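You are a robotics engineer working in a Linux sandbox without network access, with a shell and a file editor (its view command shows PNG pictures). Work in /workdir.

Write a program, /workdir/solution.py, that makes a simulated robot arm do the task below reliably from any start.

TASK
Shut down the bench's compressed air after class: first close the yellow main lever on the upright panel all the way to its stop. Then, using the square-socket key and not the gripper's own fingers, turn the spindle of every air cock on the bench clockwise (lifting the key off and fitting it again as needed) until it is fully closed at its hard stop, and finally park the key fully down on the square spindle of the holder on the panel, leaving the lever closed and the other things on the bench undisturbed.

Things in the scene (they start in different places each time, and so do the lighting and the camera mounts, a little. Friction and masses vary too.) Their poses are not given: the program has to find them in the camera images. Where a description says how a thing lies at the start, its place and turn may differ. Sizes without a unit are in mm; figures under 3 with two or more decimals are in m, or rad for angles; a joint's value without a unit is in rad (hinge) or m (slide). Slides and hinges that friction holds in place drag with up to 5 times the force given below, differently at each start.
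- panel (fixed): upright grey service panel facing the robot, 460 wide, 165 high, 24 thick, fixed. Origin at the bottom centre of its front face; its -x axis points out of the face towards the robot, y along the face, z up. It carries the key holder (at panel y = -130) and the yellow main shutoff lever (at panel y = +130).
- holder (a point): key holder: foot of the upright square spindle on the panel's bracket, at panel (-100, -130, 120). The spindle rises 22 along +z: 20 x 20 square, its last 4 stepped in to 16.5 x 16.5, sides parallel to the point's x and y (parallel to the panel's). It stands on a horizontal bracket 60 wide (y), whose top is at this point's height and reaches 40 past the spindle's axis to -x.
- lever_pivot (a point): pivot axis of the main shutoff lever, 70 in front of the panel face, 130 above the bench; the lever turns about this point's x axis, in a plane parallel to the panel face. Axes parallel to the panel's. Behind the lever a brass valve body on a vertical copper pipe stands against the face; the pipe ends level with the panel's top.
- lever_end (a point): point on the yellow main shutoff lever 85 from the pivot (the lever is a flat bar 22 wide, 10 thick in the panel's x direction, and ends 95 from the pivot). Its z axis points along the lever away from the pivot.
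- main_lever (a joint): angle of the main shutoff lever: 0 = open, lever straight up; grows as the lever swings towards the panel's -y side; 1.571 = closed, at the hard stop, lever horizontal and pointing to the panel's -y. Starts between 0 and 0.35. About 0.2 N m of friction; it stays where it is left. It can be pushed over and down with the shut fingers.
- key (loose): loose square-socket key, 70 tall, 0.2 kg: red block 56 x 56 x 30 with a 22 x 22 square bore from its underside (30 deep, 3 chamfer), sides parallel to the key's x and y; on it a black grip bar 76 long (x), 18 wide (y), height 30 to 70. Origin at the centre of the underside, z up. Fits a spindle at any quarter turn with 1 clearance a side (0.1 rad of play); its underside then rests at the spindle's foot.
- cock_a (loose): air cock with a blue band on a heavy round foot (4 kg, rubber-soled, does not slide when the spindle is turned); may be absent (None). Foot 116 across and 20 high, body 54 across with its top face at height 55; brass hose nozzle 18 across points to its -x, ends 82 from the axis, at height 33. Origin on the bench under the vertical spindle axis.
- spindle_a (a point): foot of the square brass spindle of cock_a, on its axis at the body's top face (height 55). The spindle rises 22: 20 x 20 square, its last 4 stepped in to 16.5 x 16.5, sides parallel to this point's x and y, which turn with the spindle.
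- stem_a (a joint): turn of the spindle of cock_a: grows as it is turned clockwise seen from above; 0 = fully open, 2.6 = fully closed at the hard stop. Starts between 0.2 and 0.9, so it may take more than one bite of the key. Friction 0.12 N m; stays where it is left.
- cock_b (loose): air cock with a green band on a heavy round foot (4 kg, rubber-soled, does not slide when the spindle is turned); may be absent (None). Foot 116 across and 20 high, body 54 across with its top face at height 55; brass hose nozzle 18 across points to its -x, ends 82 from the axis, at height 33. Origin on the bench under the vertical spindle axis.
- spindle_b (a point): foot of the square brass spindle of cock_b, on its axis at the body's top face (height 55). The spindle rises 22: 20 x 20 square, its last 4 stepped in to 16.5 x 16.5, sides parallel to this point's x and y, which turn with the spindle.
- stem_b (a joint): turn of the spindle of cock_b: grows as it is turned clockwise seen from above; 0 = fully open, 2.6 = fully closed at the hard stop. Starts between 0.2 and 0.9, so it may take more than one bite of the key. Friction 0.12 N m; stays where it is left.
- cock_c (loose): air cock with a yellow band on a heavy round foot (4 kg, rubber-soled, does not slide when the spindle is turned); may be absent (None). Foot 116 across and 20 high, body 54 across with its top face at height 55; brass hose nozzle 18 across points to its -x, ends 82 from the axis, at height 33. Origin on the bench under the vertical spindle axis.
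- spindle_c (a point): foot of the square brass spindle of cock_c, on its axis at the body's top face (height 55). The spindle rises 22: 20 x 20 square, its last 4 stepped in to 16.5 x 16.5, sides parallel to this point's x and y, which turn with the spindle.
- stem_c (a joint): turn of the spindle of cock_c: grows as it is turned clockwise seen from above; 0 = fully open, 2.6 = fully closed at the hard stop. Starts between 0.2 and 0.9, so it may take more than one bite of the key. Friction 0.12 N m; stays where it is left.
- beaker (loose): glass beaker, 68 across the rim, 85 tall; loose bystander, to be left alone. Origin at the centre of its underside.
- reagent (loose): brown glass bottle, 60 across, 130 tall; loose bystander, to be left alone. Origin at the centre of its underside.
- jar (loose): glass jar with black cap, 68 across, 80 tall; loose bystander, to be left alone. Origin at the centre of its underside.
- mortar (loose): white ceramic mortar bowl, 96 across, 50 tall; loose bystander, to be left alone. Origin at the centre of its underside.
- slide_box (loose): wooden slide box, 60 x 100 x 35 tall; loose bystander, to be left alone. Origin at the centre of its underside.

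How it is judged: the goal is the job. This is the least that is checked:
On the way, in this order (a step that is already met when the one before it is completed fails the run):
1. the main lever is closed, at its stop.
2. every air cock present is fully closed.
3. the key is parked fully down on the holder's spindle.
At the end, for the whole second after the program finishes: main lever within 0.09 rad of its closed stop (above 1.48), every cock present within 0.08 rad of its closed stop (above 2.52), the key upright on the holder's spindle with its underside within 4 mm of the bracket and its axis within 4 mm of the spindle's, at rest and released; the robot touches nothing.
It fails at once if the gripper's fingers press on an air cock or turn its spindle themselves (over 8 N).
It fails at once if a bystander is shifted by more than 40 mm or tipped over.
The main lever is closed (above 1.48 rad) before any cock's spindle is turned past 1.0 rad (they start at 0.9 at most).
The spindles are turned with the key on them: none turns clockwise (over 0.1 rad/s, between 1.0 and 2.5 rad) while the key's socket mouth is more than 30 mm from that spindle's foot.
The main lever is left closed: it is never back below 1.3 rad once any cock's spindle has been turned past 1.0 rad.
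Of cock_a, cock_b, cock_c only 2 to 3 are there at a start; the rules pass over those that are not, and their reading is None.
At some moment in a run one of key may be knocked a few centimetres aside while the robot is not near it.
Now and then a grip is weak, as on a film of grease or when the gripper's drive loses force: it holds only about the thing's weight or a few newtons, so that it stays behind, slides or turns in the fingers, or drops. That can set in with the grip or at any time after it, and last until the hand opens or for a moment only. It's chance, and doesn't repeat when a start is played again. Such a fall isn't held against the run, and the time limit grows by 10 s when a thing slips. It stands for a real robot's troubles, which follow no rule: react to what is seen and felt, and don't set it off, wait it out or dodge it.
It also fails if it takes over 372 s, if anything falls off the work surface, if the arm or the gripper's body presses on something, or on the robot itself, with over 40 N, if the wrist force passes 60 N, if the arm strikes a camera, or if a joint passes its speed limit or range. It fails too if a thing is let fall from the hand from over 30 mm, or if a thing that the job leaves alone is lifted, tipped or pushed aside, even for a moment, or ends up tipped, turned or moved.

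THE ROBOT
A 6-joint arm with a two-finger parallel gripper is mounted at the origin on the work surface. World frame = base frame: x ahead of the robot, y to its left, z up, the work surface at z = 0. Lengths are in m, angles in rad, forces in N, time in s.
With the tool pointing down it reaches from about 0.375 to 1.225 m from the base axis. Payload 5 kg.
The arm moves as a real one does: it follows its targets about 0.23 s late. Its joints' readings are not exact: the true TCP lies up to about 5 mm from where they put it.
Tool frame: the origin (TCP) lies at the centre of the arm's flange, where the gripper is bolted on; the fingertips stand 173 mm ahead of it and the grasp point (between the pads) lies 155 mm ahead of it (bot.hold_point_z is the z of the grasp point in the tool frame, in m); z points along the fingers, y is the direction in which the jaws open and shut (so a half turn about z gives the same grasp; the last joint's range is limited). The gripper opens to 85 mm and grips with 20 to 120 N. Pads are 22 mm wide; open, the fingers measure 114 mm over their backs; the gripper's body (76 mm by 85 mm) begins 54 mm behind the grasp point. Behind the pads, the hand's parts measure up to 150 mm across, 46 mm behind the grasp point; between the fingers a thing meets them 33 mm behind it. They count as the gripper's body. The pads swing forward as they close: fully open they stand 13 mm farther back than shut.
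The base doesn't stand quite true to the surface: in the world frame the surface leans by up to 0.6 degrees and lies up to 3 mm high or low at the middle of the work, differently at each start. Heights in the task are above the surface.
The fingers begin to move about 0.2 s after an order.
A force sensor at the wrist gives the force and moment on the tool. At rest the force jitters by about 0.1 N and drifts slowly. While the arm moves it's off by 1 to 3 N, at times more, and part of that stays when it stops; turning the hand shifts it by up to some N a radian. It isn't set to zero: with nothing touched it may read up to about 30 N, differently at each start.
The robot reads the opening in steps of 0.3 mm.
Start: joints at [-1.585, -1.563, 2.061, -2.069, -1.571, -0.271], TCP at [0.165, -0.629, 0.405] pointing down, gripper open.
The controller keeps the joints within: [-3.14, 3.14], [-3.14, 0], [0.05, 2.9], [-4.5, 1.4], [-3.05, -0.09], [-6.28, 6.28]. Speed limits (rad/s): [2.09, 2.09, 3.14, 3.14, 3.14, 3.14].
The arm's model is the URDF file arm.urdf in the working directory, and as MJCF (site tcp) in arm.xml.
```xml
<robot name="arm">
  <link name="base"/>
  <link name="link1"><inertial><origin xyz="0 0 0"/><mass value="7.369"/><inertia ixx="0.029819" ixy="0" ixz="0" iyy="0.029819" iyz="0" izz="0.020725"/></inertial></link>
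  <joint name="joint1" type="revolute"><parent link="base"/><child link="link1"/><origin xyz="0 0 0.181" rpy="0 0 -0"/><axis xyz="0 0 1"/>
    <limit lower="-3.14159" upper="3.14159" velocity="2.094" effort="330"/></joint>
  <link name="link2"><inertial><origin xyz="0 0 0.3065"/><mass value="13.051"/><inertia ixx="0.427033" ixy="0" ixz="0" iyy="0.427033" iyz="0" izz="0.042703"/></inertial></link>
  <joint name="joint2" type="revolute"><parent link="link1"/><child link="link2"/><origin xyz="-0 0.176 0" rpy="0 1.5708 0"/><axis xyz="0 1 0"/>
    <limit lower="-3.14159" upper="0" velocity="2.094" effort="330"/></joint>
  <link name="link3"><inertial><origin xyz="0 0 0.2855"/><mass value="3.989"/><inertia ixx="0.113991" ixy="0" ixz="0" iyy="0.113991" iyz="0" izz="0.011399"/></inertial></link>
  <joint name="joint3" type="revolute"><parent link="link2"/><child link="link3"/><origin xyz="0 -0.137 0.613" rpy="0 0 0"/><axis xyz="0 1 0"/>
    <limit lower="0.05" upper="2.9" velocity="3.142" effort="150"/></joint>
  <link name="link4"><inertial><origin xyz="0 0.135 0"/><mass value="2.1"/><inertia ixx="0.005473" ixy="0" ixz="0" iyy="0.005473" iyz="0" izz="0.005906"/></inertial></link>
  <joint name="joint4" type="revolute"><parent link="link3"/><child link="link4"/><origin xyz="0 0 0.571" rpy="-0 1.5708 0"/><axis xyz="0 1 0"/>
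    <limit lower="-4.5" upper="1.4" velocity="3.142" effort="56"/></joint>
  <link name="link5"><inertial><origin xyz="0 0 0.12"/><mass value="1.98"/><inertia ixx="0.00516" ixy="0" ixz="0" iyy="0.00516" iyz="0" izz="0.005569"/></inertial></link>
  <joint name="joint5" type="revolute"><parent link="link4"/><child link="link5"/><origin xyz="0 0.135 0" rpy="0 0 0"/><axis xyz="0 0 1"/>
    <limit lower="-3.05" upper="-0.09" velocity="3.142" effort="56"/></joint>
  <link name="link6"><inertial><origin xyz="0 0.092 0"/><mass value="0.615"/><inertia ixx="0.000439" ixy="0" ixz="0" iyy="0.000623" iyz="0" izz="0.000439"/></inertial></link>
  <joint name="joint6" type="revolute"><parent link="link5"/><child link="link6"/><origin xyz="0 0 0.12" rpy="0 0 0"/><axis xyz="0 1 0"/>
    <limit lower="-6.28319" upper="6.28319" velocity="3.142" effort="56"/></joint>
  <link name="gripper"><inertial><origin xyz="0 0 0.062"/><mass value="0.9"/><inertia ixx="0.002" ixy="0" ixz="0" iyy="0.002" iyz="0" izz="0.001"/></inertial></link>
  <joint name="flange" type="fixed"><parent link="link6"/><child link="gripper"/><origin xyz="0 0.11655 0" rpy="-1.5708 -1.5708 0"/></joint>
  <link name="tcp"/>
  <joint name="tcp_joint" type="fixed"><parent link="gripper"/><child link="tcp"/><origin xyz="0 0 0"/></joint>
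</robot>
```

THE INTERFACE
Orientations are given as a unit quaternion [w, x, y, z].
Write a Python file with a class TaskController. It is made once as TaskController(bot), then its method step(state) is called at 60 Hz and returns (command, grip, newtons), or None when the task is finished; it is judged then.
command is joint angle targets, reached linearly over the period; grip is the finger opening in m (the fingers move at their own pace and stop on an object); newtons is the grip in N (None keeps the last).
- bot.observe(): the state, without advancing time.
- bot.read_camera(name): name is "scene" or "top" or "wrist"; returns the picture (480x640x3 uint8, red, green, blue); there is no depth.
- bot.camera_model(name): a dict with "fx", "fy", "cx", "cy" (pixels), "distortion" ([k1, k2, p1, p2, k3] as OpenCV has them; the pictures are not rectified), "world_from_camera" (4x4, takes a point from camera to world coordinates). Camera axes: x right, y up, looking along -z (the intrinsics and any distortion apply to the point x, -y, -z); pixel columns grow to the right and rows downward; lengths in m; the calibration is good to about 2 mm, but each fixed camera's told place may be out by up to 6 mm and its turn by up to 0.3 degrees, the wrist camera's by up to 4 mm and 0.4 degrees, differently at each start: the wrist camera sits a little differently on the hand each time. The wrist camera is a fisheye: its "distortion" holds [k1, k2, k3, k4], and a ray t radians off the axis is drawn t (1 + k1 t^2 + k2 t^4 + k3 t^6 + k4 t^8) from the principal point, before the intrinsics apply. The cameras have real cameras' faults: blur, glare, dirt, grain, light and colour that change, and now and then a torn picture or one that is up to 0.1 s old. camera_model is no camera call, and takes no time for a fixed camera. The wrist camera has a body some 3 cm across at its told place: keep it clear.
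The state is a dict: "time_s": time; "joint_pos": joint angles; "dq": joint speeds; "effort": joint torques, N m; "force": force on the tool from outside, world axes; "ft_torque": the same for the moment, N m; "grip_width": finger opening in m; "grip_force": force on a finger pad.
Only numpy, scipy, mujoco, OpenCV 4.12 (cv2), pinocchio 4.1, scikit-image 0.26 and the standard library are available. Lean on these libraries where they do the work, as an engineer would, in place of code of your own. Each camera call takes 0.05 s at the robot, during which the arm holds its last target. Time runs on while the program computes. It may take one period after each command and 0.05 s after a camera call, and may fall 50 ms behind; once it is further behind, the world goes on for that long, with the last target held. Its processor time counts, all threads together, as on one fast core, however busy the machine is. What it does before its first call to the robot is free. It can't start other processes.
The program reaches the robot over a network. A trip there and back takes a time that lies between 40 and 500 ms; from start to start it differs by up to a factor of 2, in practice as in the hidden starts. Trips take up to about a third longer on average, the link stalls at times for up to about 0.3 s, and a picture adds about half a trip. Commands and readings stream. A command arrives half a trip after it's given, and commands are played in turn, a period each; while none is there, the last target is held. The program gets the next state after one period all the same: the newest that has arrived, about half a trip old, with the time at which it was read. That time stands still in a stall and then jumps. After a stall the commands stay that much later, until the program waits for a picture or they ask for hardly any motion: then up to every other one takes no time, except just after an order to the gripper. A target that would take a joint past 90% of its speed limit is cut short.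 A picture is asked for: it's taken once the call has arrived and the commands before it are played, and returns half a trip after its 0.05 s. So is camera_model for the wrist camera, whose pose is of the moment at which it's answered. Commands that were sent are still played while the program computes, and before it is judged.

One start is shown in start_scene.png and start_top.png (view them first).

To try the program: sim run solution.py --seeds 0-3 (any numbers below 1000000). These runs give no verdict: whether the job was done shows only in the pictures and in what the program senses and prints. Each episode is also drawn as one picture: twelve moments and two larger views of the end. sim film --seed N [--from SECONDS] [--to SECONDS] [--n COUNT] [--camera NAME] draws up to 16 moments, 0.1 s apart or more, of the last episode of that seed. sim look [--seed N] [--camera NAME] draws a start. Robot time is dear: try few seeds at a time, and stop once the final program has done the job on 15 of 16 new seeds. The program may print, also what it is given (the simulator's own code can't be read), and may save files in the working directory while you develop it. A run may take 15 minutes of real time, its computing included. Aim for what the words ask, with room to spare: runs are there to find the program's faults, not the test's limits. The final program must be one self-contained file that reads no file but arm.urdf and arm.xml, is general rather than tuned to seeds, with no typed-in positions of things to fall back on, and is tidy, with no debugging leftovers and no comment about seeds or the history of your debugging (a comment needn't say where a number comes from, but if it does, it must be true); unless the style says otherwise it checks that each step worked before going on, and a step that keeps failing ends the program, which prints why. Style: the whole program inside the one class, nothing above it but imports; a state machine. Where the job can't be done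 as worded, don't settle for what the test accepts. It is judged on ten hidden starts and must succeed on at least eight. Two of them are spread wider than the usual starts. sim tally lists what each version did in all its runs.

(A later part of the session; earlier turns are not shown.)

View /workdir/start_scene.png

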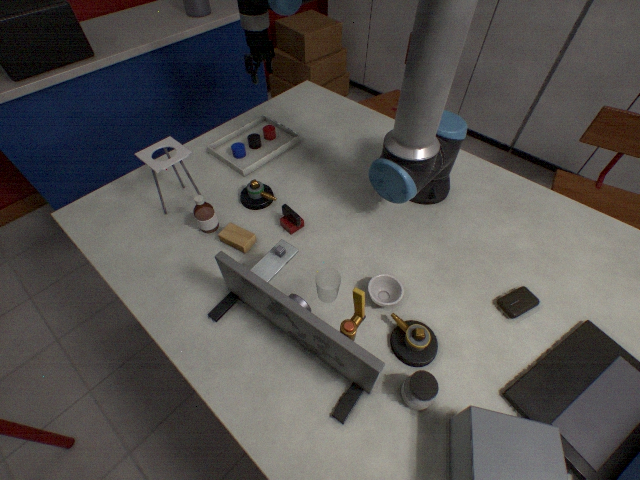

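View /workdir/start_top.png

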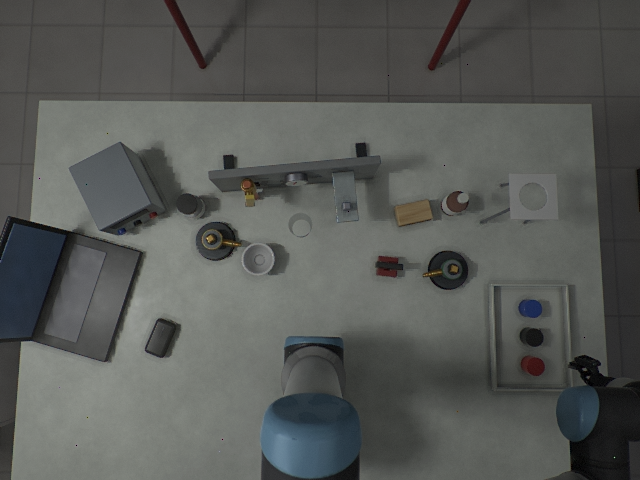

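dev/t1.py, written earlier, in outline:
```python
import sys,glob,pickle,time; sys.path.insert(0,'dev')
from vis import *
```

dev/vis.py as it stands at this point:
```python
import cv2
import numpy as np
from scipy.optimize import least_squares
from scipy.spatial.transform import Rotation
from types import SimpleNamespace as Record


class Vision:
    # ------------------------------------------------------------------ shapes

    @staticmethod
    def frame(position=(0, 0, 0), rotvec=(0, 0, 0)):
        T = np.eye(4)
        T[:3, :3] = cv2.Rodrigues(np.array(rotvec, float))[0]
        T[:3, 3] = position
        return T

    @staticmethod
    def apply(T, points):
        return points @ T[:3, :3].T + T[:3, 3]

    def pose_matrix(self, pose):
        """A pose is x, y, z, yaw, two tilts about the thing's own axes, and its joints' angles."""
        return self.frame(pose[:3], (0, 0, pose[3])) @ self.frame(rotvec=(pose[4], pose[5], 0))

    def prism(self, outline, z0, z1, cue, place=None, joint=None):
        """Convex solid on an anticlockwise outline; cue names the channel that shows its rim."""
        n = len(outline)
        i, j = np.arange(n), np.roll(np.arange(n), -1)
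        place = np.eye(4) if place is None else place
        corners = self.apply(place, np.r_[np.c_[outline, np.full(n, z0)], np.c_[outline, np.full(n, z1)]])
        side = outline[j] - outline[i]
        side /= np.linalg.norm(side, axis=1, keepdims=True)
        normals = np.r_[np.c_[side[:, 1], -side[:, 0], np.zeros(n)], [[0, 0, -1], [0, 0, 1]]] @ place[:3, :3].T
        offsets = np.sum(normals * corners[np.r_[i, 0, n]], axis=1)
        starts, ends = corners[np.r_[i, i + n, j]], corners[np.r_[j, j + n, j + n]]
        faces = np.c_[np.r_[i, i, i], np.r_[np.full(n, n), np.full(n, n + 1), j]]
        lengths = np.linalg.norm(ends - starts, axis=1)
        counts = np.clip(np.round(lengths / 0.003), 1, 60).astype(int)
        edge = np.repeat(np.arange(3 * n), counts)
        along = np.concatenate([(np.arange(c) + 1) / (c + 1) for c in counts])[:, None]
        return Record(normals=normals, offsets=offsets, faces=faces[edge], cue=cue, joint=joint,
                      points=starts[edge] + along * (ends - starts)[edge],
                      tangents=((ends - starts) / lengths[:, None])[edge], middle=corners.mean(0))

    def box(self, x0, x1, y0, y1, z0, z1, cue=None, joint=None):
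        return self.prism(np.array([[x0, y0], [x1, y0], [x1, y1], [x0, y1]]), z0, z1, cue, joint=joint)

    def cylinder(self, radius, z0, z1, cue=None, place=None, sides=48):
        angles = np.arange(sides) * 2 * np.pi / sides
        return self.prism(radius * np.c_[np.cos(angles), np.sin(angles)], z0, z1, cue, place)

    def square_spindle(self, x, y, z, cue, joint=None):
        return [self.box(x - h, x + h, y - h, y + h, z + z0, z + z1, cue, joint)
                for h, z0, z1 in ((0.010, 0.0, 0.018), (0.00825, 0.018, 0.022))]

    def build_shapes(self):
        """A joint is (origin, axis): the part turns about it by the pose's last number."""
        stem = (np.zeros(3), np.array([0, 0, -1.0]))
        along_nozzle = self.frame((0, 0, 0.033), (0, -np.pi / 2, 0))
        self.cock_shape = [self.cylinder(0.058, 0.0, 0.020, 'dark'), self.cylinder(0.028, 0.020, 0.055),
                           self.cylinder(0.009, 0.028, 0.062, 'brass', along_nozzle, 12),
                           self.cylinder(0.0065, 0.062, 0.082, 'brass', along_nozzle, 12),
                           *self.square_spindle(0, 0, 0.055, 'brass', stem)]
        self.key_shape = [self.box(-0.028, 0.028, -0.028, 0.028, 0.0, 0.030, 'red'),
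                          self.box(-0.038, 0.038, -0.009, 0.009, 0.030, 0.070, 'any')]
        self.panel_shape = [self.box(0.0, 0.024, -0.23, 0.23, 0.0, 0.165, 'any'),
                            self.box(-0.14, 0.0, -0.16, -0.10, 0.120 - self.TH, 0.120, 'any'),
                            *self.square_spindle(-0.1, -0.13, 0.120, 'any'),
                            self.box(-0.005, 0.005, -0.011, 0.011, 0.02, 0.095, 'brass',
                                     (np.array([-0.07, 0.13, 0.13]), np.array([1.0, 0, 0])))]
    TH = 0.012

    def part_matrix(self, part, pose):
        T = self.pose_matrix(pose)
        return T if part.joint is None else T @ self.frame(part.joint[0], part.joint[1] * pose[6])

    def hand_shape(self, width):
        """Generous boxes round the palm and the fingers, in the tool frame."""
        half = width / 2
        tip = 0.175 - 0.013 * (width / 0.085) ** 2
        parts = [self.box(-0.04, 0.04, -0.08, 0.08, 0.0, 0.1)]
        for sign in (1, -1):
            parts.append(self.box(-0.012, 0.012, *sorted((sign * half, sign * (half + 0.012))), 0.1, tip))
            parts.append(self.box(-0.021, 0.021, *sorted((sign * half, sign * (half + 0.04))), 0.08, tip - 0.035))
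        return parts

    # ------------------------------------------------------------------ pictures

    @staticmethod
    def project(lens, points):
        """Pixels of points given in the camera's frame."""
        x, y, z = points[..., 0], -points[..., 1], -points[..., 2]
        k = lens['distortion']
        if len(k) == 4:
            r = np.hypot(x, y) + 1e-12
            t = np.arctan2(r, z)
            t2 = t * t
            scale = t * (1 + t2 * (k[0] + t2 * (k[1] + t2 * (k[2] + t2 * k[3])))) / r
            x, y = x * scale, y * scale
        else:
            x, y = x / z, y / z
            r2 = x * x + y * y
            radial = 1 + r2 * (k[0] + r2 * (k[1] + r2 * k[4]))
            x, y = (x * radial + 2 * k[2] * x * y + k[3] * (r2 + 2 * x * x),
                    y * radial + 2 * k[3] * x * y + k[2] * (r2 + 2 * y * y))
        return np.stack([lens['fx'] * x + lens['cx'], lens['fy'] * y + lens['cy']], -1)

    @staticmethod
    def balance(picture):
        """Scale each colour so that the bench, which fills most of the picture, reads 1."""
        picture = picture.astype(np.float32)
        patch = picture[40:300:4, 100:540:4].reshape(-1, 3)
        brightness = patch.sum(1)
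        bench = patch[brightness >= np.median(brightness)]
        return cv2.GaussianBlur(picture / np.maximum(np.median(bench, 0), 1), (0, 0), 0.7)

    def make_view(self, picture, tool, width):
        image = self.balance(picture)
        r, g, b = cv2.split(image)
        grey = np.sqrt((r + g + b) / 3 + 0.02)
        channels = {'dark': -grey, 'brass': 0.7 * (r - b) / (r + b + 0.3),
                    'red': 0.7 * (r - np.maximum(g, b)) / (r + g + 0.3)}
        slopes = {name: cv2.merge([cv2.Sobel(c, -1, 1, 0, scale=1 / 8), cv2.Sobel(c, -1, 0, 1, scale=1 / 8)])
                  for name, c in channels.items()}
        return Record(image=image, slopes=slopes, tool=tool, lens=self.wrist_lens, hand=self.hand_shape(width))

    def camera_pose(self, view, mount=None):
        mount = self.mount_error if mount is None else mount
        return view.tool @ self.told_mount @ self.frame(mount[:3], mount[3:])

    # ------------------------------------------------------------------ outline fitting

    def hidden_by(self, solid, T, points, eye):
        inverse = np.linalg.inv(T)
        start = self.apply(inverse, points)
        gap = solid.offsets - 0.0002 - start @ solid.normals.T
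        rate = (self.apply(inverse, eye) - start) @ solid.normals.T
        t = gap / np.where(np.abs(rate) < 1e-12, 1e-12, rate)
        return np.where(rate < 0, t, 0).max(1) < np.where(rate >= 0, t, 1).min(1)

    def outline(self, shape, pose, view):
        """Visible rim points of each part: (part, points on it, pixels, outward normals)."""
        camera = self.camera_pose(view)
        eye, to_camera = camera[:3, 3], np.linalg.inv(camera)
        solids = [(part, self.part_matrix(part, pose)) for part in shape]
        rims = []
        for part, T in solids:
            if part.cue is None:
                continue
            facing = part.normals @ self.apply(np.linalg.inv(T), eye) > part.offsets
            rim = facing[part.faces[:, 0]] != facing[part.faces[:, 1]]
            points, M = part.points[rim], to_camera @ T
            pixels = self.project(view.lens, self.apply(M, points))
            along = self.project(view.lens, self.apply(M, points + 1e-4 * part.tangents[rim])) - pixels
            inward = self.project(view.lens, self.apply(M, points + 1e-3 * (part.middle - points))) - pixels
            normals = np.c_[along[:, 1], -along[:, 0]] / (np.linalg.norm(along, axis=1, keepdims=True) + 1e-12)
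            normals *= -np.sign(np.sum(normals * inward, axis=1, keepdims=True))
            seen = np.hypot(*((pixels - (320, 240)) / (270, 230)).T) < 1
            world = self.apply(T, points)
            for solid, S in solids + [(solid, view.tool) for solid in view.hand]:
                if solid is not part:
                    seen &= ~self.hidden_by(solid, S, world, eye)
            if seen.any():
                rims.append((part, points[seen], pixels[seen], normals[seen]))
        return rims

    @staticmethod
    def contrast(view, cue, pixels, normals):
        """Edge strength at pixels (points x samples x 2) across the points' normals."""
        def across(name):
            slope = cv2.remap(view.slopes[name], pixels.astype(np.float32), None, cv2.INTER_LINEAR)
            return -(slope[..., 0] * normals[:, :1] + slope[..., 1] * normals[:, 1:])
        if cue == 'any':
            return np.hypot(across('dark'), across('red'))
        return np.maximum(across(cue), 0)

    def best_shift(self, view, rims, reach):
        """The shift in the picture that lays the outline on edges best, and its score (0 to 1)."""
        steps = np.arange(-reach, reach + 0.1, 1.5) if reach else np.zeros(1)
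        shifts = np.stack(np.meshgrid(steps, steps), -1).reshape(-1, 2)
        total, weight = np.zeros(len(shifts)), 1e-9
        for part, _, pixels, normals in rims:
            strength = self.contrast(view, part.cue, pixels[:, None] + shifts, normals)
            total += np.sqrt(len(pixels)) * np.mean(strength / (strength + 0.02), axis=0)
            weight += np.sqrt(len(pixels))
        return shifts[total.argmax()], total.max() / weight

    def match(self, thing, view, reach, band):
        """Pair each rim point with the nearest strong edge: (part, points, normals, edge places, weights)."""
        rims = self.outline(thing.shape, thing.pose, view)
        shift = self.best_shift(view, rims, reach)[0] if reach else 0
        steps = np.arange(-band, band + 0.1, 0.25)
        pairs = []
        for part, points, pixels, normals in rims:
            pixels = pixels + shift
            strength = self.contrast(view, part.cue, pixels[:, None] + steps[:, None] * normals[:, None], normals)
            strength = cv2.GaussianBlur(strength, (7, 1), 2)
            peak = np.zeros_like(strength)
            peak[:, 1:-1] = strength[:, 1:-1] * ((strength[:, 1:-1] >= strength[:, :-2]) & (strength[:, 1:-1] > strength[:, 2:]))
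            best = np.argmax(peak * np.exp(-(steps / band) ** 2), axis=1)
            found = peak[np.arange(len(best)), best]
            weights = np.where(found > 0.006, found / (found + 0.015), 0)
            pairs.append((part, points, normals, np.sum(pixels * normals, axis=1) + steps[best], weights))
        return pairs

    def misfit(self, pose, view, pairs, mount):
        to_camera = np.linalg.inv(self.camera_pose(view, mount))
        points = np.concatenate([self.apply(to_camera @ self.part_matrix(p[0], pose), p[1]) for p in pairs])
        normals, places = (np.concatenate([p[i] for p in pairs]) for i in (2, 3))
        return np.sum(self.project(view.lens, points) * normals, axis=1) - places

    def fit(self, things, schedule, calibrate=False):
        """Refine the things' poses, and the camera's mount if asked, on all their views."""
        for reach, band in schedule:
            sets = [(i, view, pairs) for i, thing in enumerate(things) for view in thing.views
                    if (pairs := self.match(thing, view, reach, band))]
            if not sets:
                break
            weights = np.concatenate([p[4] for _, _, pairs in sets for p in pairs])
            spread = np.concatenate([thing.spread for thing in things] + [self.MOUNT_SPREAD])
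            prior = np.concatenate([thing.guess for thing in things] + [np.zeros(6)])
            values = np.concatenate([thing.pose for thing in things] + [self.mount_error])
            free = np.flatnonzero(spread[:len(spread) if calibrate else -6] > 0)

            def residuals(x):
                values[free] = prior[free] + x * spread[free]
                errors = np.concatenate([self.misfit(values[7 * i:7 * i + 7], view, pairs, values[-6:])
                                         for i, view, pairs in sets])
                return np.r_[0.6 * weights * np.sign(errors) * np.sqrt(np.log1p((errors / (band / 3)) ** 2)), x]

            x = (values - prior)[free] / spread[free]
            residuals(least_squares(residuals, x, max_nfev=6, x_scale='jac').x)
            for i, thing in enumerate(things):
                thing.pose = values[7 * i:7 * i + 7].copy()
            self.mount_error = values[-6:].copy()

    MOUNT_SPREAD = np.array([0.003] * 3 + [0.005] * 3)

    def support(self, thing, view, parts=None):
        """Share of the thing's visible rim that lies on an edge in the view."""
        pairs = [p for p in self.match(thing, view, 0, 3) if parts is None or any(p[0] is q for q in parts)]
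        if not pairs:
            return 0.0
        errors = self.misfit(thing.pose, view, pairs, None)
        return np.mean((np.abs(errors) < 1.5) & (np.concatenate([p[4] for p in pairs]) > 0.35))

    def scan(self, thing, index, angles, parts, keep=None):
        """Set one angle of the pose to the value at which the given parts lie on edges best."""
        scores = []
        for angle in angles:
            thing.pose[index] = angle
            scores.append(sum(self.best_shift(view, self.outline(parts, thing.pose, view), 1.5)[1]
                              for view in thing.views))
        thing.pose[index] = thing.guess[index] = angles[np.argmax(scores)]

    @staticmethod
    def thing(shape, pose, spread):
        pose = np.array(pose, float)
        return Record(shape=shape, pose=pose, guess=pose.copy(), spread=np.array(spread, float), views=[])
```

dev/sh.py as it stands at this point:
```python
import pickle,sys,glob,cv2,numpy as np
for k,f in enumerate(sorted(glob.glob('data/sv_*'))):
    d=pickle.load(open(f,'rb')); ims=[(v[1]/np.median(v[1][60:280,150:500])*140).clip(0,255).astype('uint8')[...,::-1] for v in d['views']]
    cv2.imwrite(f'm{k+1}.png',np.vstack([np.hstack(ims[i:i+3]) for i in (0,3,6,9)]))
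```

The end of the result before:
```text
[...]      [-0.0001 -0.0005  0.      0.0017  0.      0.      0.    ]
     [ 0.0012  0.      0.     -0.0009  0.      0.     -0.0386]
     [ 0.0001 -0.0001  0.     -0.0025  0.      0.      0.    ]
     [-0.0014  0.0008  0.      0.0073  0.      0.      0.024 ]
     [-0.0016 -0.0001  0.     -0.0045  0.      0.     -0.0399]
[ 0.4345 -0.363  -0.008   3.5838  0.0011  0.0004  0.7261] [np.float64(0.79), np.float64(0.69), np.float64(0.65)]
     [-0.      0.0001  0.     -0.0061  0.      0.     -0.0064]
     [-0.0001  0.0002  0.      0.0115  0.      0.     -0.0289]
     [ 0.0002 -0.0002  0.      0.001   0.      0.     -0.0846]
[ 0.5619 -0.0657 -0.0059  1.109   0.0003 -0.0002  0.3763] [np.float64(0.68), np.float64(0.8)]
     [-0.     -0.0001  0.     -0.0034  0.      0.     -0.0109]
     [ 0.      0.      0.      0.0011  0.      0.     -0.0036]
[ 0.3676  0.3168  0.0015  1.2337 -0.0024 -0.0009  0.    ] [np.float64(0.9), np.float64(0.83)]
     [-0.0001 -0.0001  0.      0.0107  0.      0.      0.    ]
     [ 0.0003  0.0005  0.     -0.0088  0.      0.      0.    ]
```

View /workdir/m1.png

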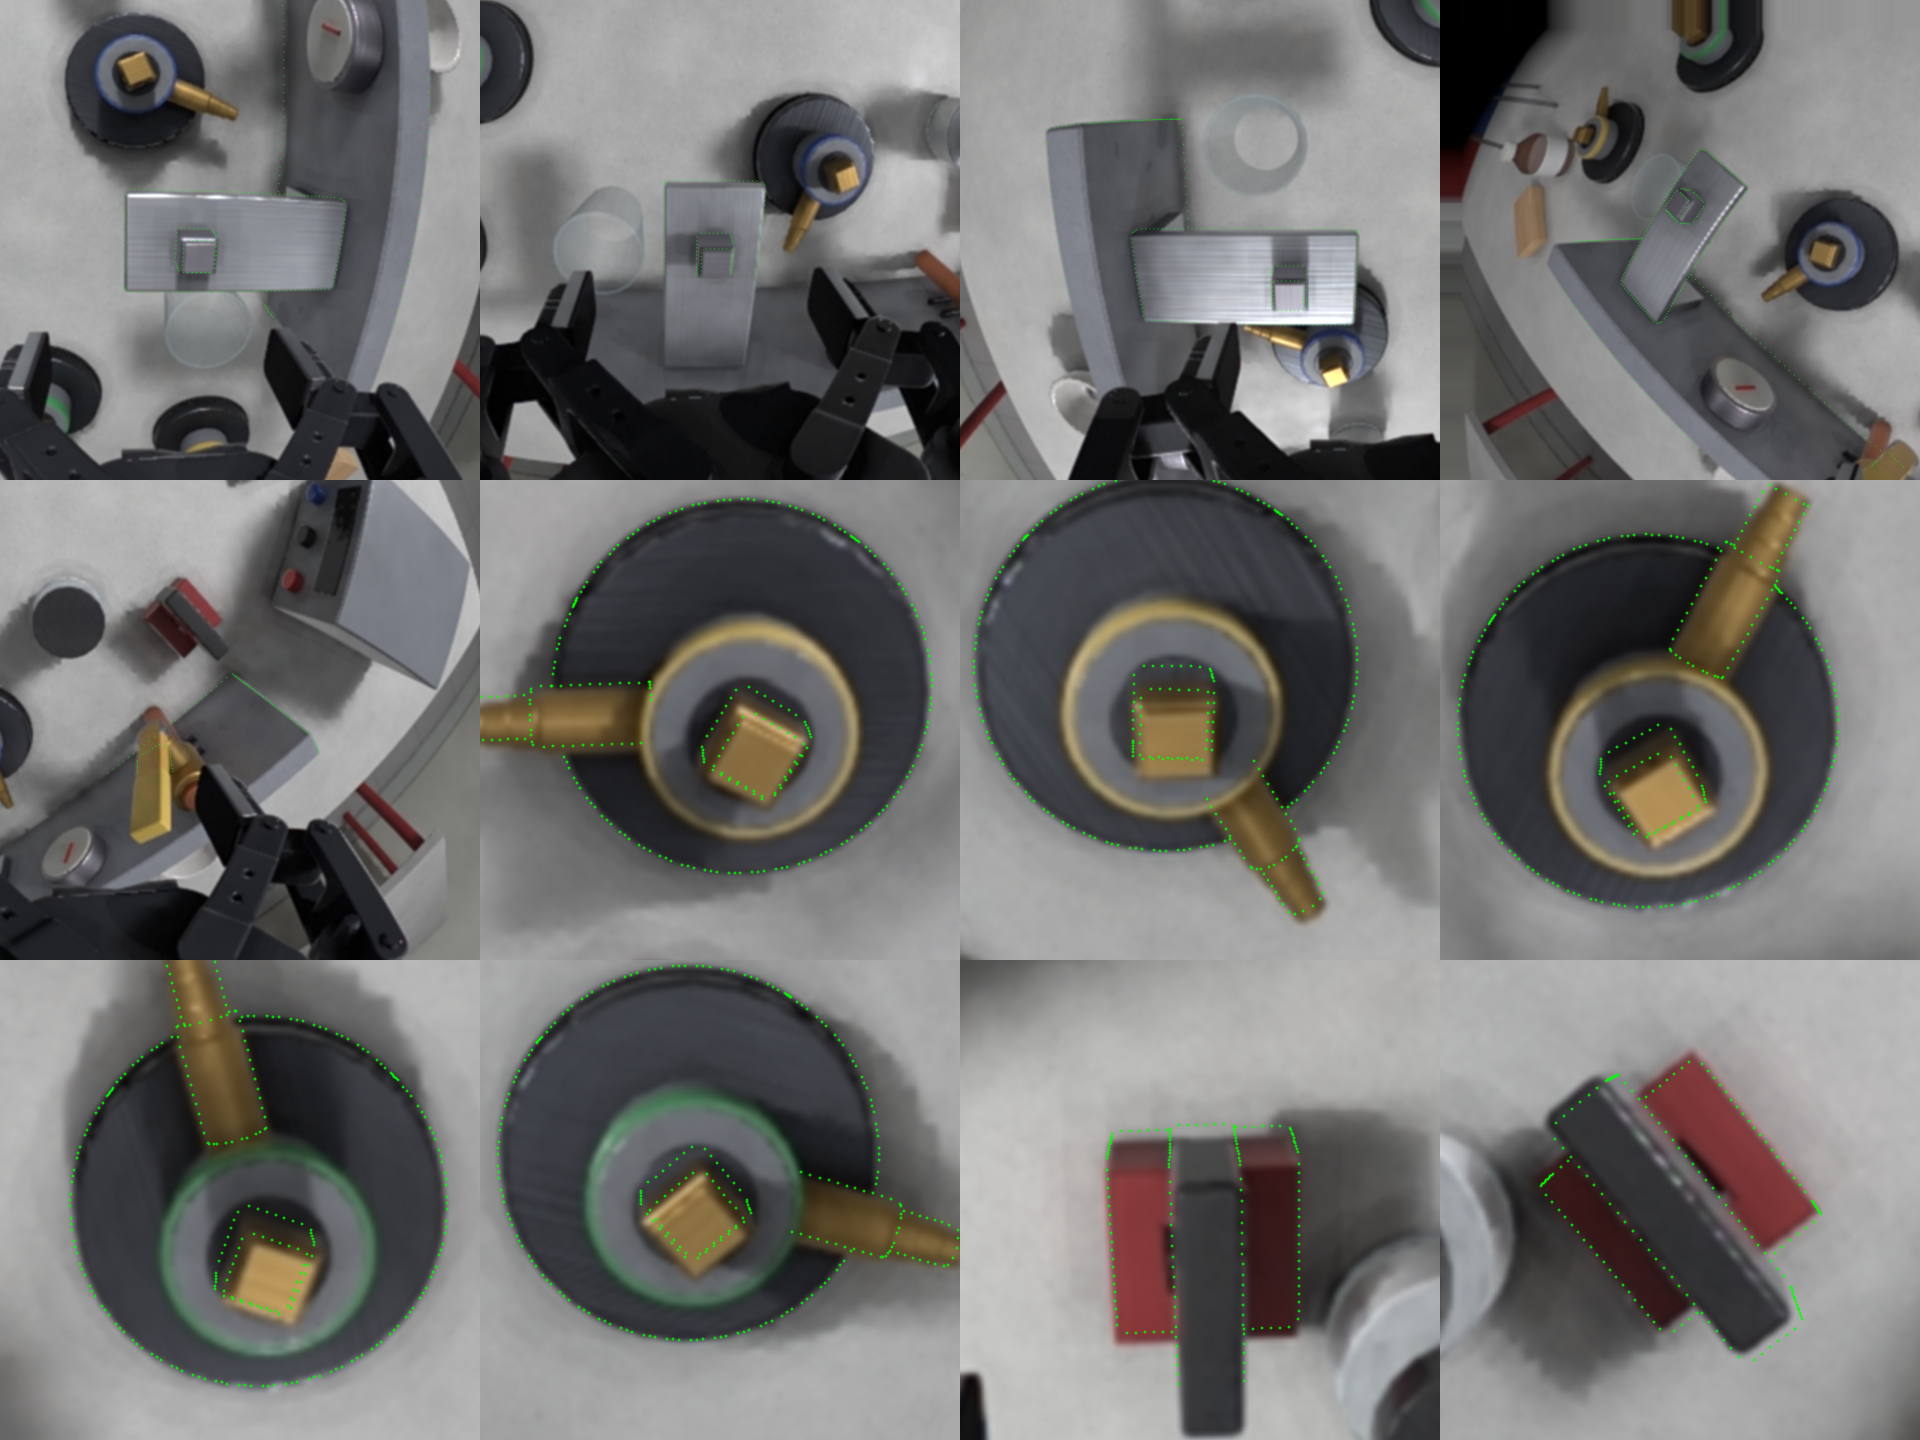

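```bash
cd /workdir; python dev/sh.py; python -c "
import cv2,numpy as np
a=cv2.imread('m1.png');b=cv2.imread('m2.png')
def c(i,x,y,r=55): return cv2.resize(i[y-r:y+r,x-r:x+r],(640,640),interpolation=cv2.INTER_LANCZOS4)
cv2.imwrite('m3.png',np.vstack([np.hstack([c(a,825,152),c(a,1680,70),c(a,1095,1200)]),np.hstack([c(b,1350,1635,40),c(b,835,80),c(b,333,1180)])]))"
```

View /workdir/m3.png

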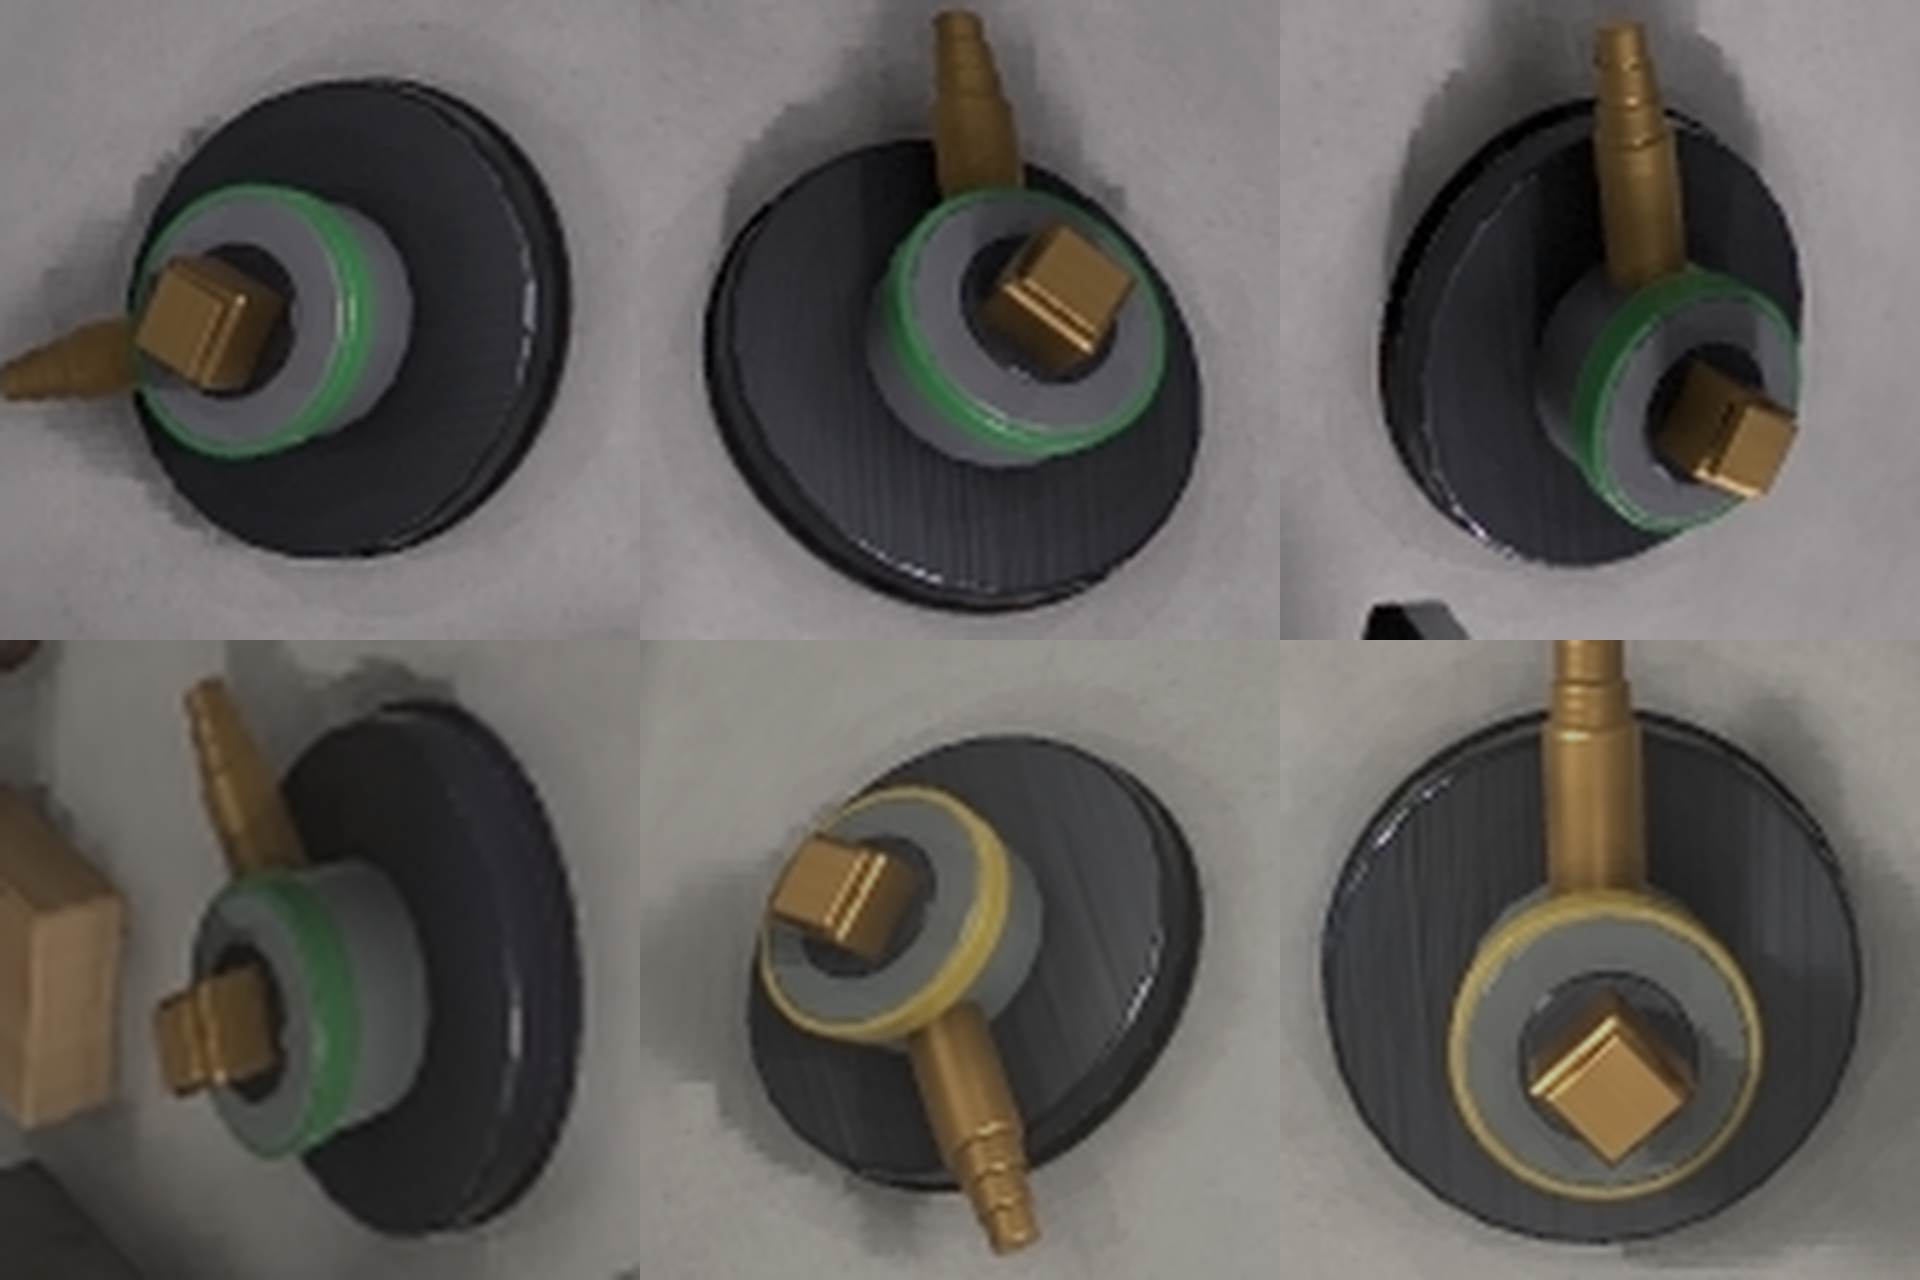

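```bash
cd /workdir; python - <<'E'
s=open('dev/vis.py').read()
s=s.replace("self.box(-0.04, 0.04, -0.08, 0.08, 0.0, 0.1)]","self.box(-0.04, 0.04, -0.08, 0.08, 0.0, 0.08)]")
s=s.replace("MOUNT_SPREAD = np.array([0.003] * 3 + [0.005] * 3)","MOUNT_SPREAD = np.array([0.003] * 3 + [0.007] * 3)")
s=s.replace("""'red': 0.7 * (r - np.maximum(g, b)) / (r + g + 0.3)}""","""'red': 0.7 * (r - np.maximum(g, b)) / (r + g + 0.3),
                    'colour': 0.7 * (np.maximum(np.maximum(r, g), b) - np.minimum(np.minimum(r, g), b)) / (grey + 0.3)}""")
open('dev/vis.py','w').write(s)
E
cat > dev/t2.py <<'E'
import sys; sys.path.insert(0,'dev')
from t1 import *
for k,f in enumerate(sorted(glob.glob('data/sv_*'))):
    d=pickle.load(open(f,'rb')); V=Vision(); V.build_shapes(); v=d['views'][0]; V.wrist_lens=v[2]; V.told_mount=np.linalg.inv(v[3])@v[2]['world_from_camera']; V.mount_error=np.zeros(6)
    print({a:v[2][a] for a in ('fx','fy','cx','cy','distortion')})
    views=[V.make_view(v[1],v[3],.085) for v in d['views']]
    def shape(g): return [V.cylinder(g[0],0,g[1],'dark'),V.cylinder(g[2],g[3],g[4],'colour'),V.cylinder(.027,.02,.055)]+V.cock_shape[2:]
    g=np.array([.058,.014,.0285,.044,.053]); Cs=[]
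    for c in d['C']:
        sh=shape(g); C=V.thing(sh[:2],[*c[:2],0,0,0,0,0],[.02,.02,.005,0,.007,.007,0]); C.views=[v for v in views if np.hypot(*(v.tool[:2,3]-c[:2]))<.25 and V.outline(sh[:1],C.pose,v)]
        V.fit([C],[(15,4),(3,3)]); C.shape=sh; V.scan(C,3,np.arange(0,6.28,.1),sh[3:5]); V.scan(C,6,np.arange(-.2,1.37,.06),sh[5:]); C.spread[[3,6]]=.2; Cs.append(C)
    V.fit(Cs,[(3,4),(0,3),(0,2)],True)
    for it in range(6):
        # regress residuals on shape parameters
        A={0:[],1:[]}
        for C in Cs:
            for v in C.views:
                for p in V.match(C,v,0,2):
                    for j in (0,1):
                        if p[0] is C.shape[j]:
                            e=V.misfit(C.pose,v,[p],None); pts=p[1]; top=pts[:,2]>p[0].middle[2]
                            D=[pts*[1,1,0]/np.hypot(pts[:,0],pts[:,1])[:,None],(~top)[:,None]*[0,0,1],top[:,None]*[0,0,1]]
                            A[j].append(np.c_[np.array([(V.misfit(C.pose,v,[(p[0],pts+1e-4*q,*p[2:])],None)-e)/1e-4 for q in D]).T,e]*(p[4]/(1+e**2))[:,None])
        a=np.vstack(A[0]); g[:2]-=1.5*np.linalg.lstsq(a[:,[0,2]],a[:,3])[0]; a=np.vstack(A[1]); g[2:]-=1.5*np.linalg.lstsq(a[:,:3],a[:,3])[0]
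        for C in Cs: C.shape=shape(g)
        V.fit(Cs,[(0,3),(0,2)],True); print(g,V.mount_error,[round(float(C.pose[2]),4) for C in Cs])
    ims=[]
    for t in Cs:
        print(t.pose,np.array([V.support(t,v) for v in t.views])); ims+=[draw(V,t,v,55) for v in t.views]
    ims=(ims*2)[:12]
    cv2.imwrite(f'm{k+1}.png',np.vstack([np.hstack(ims[i:i+4]) for i in (0,4,8)]))
E
OMP_NUM_THREADS=1 python dev/t2.py
```

View /workdir/m1.png

```text
{'fx': 265.145, 'fy': 265.475, 'cx': 315.96, 'cy': 238.75, 'distortion': array([-0.0184, -0.0012, -0.0013,  0.    ])}
[0.0579 0.0134 0.029  0.0454 0.0546] [-0.001   0.0003  0.      0.0001 -0.0037  0.0144] [0.0023, -0.0029, 0.0008]
[0.0578 0.0129 0.0293 0.0459 0.055 ] [-0.001   0.0003 -0.      0.0001 -0.0036  0.0146] [0.0024, -0.0027, 0.0007]
[0.0579 0.0124 0.0295 0.0463 0.0548] [-0.001   0.0003 -0.0001  0.0001 -0.0038  0.0146] [0.0025, -0.0026, 0.0007]
[0.0579 0.012  0.0296 0.0464 0.0546] [-0.0011  0.0003 -0.0001  0.0003 -0.004   0.0145] [0.0026, -0.0025, 0.0006]
[0.0579 0.0117 0.0296 0.0464 0.0544] [-0.0012  0.0003 -0.0002  0.0003 -0.0041  0.0146] [0.0027, -0.0024, 0.0006]
[0.0579 0.0115 0.0297 0.0464 0.0542] [-0.0011  0.0003 -0.0002  0.0003 -0.004   0.0146] [0.0027, -0.0024, 0.0006]
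[ 0.5681 -0.2641  0.0027  0.8296 -0.0104 -0.0102  0.5107] [0.8903 0.8686 0.8585 0.8548 0.8746]
[ 0.3977 -0.1907 -0.0024  1.5917 -0.0129  0.0073  0.5821] [1.     0.8889 0.8649 0.8019 0.8864 0.8733 0.8746 0.828 ]
[ 0.4978  0.1167  0.0006  2.7801 -0.0003  0.0007  0.8536] [0.6452 0.7247 0.6271 0.9204 0.9    0.6245 0.961 ]
{'fx': 265.145, 'fy': 265.475, 'cx': 315.96, 'cy': 238.75, 'distortion': array([-0.0184, -0.0012, -0.0013,  0.    ])}
[0.0581 0.0134 0.0294 0.0494 0.0521] [-0.0003  0.0019  0.002   0.0037  0.0038  0.0201] [-0.0025, -0.0012]
[0.0581 0.0128 0.0297 0.0508 0.054 ] [-0.0005  0.0022  0.002   0.0029  0.0034  0.0197] [-0.0022, -0.0011]
[0.0582 0.0122 0.0297 0.0503 0.0554] [-0.0005  0.0022  0.002   0.0031  0.0032  0.0198] [-0.0023, -0.001]
[0.0582 0.012  0.0297 0.0501 0.0552] [-0.0005  0.0024  0.002   0.0026  0.0033  0.0198] [-0.0022, -0.0009]
[0.0583 0.0118 0.0297 0.0498 0.055 ] [-0.0005  0.0024  0.002   0.0025  0.0034  0.0198] [-0.0021, -0.0008]
[0.0583 0.0116 0.0297 0.0496 0.0549] [-0.0005  0.0025  0.0019  0.0024  0.0033  0.0199] [-0.002, -0.0007]
[ 0.4344 -0.363  -0.002   3.6126  0.0024  0.0081  0.7751] [0.9097 0.8389 0.8786]
[ 0.5614 -0.0655 -0.0007  1.1319 -0.0065 -0.0101  0.3543] [0.8274 0.8697 0.6246 0.8786 0.875  0.7951 0.8613]
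```

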